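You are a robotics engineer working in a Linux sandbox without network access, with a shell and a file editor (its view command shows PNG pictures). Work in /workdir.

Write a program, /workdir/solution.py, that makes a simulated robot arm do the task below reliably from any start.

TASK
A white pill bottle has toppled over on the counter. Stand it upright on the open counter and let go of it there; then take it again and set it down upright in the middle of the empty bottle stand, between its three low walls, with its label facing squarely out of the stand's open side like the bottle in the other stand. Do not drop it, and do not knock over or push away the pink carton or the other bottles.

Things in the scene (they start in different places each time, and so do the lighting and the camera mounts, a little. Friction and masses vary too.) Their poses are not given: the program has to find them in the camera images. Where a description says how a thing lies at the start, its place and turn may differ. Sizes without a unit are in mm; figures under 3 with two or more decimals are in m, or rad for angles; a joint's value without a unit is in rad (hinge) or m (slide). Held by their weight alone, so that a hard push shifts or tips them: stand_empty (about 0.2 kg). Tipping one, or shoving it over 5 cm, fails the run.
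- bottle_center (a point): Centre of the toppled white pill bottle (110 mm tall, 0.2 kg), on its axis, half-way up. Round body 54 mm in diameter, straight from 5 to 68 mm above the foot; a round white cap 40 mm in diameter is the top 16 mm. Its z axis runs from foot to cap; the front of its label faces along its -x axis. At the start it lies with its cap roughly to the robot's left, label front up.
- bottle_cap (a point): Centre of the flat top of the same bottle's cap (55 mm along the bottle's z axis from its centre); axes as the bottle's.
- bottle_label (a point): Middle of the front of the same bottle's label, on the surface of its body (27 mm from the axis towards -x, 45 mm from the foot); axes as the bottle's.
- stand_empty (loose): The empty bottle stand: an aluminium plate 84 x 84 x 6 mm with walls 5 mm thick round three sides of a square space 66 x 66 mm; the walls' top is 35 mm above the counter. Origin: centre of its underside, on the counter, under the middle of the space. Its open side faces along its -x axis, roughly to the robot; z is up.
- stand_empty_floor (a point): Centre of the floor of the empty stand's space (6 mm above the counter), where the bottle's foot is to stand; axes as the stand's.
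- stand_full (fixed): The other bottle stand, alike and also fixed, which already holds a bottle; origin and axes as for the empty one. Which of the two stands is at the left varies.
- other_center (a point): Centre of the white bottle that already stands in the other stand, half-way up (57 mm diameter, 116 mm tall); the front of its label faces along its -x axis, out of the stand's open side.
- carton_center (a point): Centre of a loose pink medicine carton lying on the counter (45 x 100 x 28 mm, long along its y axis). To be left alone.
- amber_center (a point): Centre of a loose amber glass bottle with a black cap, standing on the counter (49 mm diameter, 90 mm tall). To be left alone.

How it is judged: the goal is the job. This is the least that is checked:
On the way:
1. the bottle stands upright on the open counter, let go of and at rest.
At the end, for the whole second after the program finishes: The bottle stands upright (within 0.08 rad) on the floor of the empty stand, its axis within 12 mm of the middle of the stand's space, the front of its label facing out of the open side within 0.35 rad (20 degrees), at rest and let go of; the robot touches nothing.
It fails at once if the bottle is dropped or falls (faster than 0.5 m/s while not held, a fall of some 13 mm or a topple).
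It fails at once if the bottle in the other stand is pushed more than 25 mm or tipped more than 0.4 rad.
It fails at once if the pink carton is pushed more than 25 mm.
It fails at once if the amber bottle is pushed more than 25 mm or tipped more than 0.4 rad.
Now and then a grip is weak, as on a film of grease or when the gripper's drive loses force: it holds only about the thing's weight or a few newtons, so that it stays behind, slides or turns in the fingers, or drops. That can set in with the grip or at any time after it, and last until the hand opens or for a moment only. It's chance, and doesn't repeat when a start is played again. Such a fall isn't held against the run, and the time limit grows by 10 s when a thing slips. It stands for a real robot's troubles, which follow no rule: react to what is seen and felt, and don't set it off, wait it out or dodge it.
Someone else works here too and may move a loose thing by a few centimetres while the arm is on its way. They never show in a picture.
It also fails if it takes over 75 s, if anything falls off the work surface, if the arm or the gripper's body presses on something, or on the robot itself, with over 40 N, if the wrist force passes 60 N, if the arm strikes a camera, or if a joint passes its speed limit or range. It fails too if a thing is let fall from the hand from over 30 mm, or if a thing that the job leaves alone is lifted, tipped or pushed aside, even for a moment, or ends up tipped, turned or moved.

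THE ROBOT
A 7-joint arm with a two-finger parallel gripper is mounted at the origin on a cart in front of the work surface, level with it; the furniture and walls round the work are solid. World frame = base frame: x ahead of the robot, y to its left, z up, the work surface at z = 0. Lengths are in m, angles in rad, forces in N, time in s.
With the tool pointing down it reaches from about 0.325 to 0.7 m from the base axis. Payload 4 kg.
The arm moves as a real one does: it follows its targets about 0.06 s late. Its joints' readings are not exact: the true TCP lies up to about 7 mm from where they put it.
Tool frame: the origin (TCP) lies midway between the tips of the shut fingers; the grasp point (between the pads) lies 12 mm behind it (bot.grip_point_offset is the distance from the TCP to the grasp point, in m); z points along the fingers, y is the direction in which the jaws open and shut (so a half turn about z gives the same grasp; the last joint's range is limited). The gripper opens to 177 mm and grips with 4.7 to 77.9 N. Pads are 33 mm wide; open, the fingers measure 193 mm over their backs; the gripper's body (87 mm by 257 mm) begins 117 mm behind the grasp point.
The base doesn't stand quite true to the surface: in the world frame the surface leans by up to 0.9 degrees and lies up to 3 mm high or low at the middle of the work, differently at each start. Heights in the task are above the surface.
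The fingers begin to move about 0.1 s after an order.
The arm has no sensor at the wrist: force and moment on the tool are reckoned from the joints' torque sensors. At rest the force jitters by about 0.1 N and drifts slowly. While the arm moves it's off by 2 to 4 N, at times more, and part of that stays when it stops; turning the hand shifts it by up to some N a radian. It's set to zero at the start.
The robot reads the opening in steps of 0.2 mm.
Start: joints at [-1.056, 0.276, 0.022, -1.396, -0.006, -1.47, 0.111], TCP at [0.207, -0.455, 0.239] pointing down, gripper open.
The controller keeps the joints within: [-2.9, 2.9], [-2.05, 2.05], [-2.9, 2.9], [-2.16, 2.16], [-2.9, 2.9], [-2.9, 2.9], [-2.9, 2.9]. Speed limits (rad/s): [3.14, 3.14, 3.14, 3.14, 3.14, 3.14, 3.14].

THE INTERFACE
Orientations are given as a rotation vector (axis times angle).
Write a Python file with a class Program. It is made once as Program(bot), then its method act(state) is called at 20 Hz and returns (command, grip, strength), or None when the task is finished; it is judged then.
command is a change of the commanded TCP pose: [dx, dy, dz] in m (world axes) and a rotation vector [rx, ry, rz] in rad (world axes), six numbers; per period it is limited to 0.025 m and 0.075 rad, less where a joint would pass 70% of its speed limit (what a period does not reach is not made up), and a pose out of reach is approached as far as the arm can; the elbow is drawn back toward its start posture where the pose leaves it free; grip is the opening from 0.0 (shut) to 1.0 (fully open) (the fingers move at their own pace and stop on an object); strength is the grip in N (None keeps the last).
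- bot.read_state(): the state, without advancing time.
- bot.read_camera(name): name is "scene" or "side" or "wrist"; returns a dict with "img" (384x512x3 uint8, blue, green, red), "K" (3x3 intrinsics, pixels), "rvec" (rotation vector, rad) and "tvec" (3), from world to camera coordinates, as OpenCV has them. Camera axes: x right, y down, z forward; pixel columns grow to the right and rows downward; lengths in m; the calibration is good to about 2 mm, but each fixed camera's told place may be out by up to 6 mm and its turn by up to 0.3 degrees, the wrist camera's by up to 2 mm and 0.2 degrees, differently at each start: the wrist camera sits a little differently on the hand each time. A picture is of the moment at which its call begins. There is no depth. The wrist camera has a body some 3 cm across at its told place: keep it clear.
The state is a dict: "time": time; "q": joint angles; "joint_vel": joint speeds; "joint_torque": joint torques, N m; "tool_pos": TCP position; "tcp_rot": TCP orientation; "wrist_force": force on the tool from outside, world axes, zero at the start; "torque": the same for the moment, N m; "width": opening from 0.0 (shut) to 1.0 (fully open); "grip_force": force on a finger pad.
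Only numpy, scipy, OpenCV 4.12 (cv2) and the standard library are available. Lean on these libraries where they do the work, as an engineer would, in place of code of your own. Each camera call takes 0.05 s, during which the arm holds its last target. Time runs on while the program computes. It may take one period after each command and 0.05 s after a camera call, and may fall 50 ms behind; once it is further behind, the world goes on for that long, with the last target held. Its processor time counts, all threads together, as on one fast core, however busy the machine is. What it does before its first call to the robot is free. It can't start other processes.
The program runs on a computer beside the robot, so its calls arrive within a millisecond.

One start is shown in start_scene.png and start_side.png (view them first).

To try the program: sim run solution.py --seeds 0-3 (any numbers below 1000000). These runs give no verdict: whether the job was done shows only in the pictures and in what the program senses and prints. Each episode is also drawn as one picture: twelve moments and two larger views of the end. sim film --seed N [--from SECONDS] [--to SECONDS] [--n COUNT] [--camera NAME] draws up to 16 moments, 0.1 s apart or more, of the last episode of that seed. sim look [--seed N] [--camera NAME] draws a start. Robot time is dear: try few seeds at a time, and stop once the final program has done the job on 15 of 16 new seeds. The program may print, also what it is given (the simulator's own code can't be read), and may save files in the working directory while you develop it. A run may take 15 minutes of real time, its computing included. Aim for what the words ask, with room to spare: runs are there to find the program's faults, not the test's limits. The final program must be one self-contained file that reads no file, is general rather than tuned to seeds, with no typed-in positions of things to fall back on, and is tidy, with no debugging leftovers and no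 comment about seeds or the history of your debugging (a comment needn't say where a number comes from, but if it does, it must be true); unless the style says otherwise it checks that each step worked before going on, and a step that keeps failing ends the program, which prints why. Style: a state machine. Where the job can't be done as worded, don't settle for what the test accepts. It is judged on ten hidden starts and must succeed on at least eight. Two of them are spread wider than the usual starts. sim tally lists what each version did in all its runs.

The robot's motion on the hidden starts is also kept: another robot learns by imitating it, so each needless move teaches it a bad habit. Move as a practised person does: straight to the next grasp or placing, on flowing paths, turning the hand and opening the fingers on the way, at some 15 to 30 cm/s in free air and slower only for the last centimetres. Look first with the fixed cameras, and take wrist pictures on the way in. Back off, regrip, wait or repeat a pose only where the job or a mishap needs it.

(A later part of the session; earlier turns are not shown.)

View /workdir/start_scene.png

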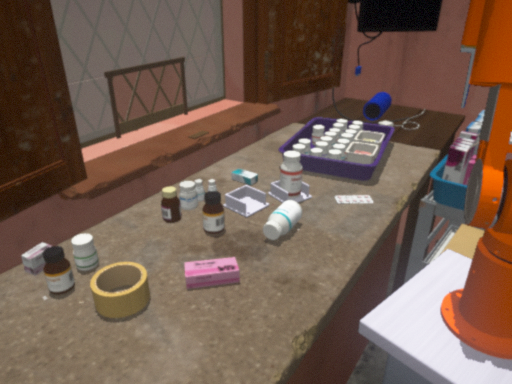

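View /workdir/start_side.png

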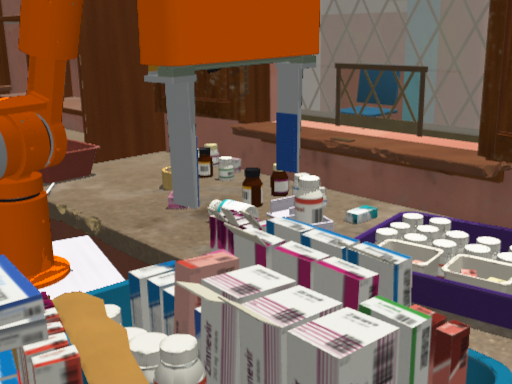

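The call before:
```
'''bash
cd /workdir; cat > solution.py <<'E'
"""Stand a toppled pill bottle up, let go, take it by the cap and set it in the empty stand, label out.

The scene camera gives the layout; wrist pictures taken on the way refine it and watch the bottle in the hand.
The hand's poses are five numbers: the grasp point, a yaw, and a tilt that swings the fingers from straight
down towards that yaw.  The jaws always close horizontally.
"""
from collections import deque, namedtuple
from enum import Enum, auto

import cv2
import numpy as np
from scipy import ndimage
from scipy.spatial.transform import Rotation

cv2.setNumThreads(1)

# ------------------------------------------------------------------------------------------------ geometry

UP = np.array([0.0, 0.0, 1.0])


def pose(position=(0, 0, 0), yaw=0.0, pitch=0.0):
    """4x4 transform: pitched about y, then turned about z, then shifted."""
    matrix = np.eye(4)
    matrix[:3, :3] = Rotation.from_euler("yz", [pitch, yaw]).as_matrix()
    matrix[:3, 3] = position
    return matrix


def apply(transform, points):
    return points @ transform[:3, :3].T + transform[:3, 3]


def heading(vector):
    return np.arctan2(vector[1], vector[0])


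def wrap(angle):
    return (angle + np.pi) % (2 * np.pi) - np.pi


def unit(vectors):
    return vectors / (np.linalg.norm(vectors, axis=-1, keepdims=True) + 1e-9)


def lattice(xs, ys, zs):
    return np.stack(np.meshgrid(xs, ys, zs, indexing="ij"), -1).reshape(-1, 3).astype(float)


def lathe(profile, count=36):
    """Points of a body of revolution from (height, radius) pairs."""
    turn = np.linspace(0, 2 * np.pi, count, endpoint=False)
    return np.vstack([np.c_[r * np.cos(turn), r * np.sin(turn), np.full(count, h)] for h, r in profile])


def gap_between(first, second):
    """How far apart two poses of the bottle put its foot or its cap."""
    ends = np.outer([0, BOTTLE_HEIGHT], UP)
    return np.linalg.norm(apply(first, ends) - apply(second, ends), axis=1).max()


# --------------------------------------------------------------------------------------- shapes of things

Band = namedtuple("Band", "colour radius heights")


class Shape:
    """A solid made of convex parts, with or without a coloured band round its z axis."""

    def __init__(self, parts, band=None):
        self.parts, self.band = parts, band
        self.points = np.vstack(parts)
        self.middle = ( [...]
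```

View /workdir/m.png

```text
[ 0.452 -0.052  0.027] [ 0.57  -0.104] [0.558 0.025] [  7.633  75.678 -30.   ] 0.08 (array([0.41 , 0.022, 0.065, 1.321, 1.047]), 5) [0.134 0.11  0.054 0.009 0.022 0.037]
[0.45  0.025 0.027] [ 0.56  -0.104] [0.583 0.049] [ -3.463 108.934 -15.   ] 0.08 None [0.143 0.077 0.052 0.004 0.015 0.067]
[ 0.462 -0.035  0.027] [ 0.591 -0.124] [0.593 0.078] [-12.427  84.979 -35.   ] 0.08 (array([0.441, 0.02 , 0.065, 1.309, 0.96 ]), 5) [0.106 0.078 0.052 0.004 0.012 0.045]
[ 0.456 -0.056  0.027] [ 0.559 -0.154] [0.586 0.126] [-10.932  87.189 -35.   ] 0.08 (array([0.415, 0.019, 0.065, 1.347, 0.96 ]), 5) [0.103 0.066 0.049 0.005 0.011 0.024]
[0.471 0.099 0.027] [ 0.565 -0.103] [0.582 0.075] [-17.01  102.233 -20.   ] 0.08 (array([0.412, 0.173, 0.064, 1.61 , 1.222]), 5) [0.134 0.061 0.044 0.004 0.017 0.037]
Traceback (most recent call last):
  File "/workdir/t8.py", line 13, in <module>
    print(apply(b,BOTTLE.middle),sc.full_stand[:2,3],sc.stand[:2,3],np.degrees([heading(sc.stand[:3,0]),g.yaw,g.tilt]),g.opening,hs and (hs[-1],len(hs)),np.diff(t))
                                                     ~~~~~~~~^^^^^^
TypeError: 'NoneType' object is not subscriptable
```

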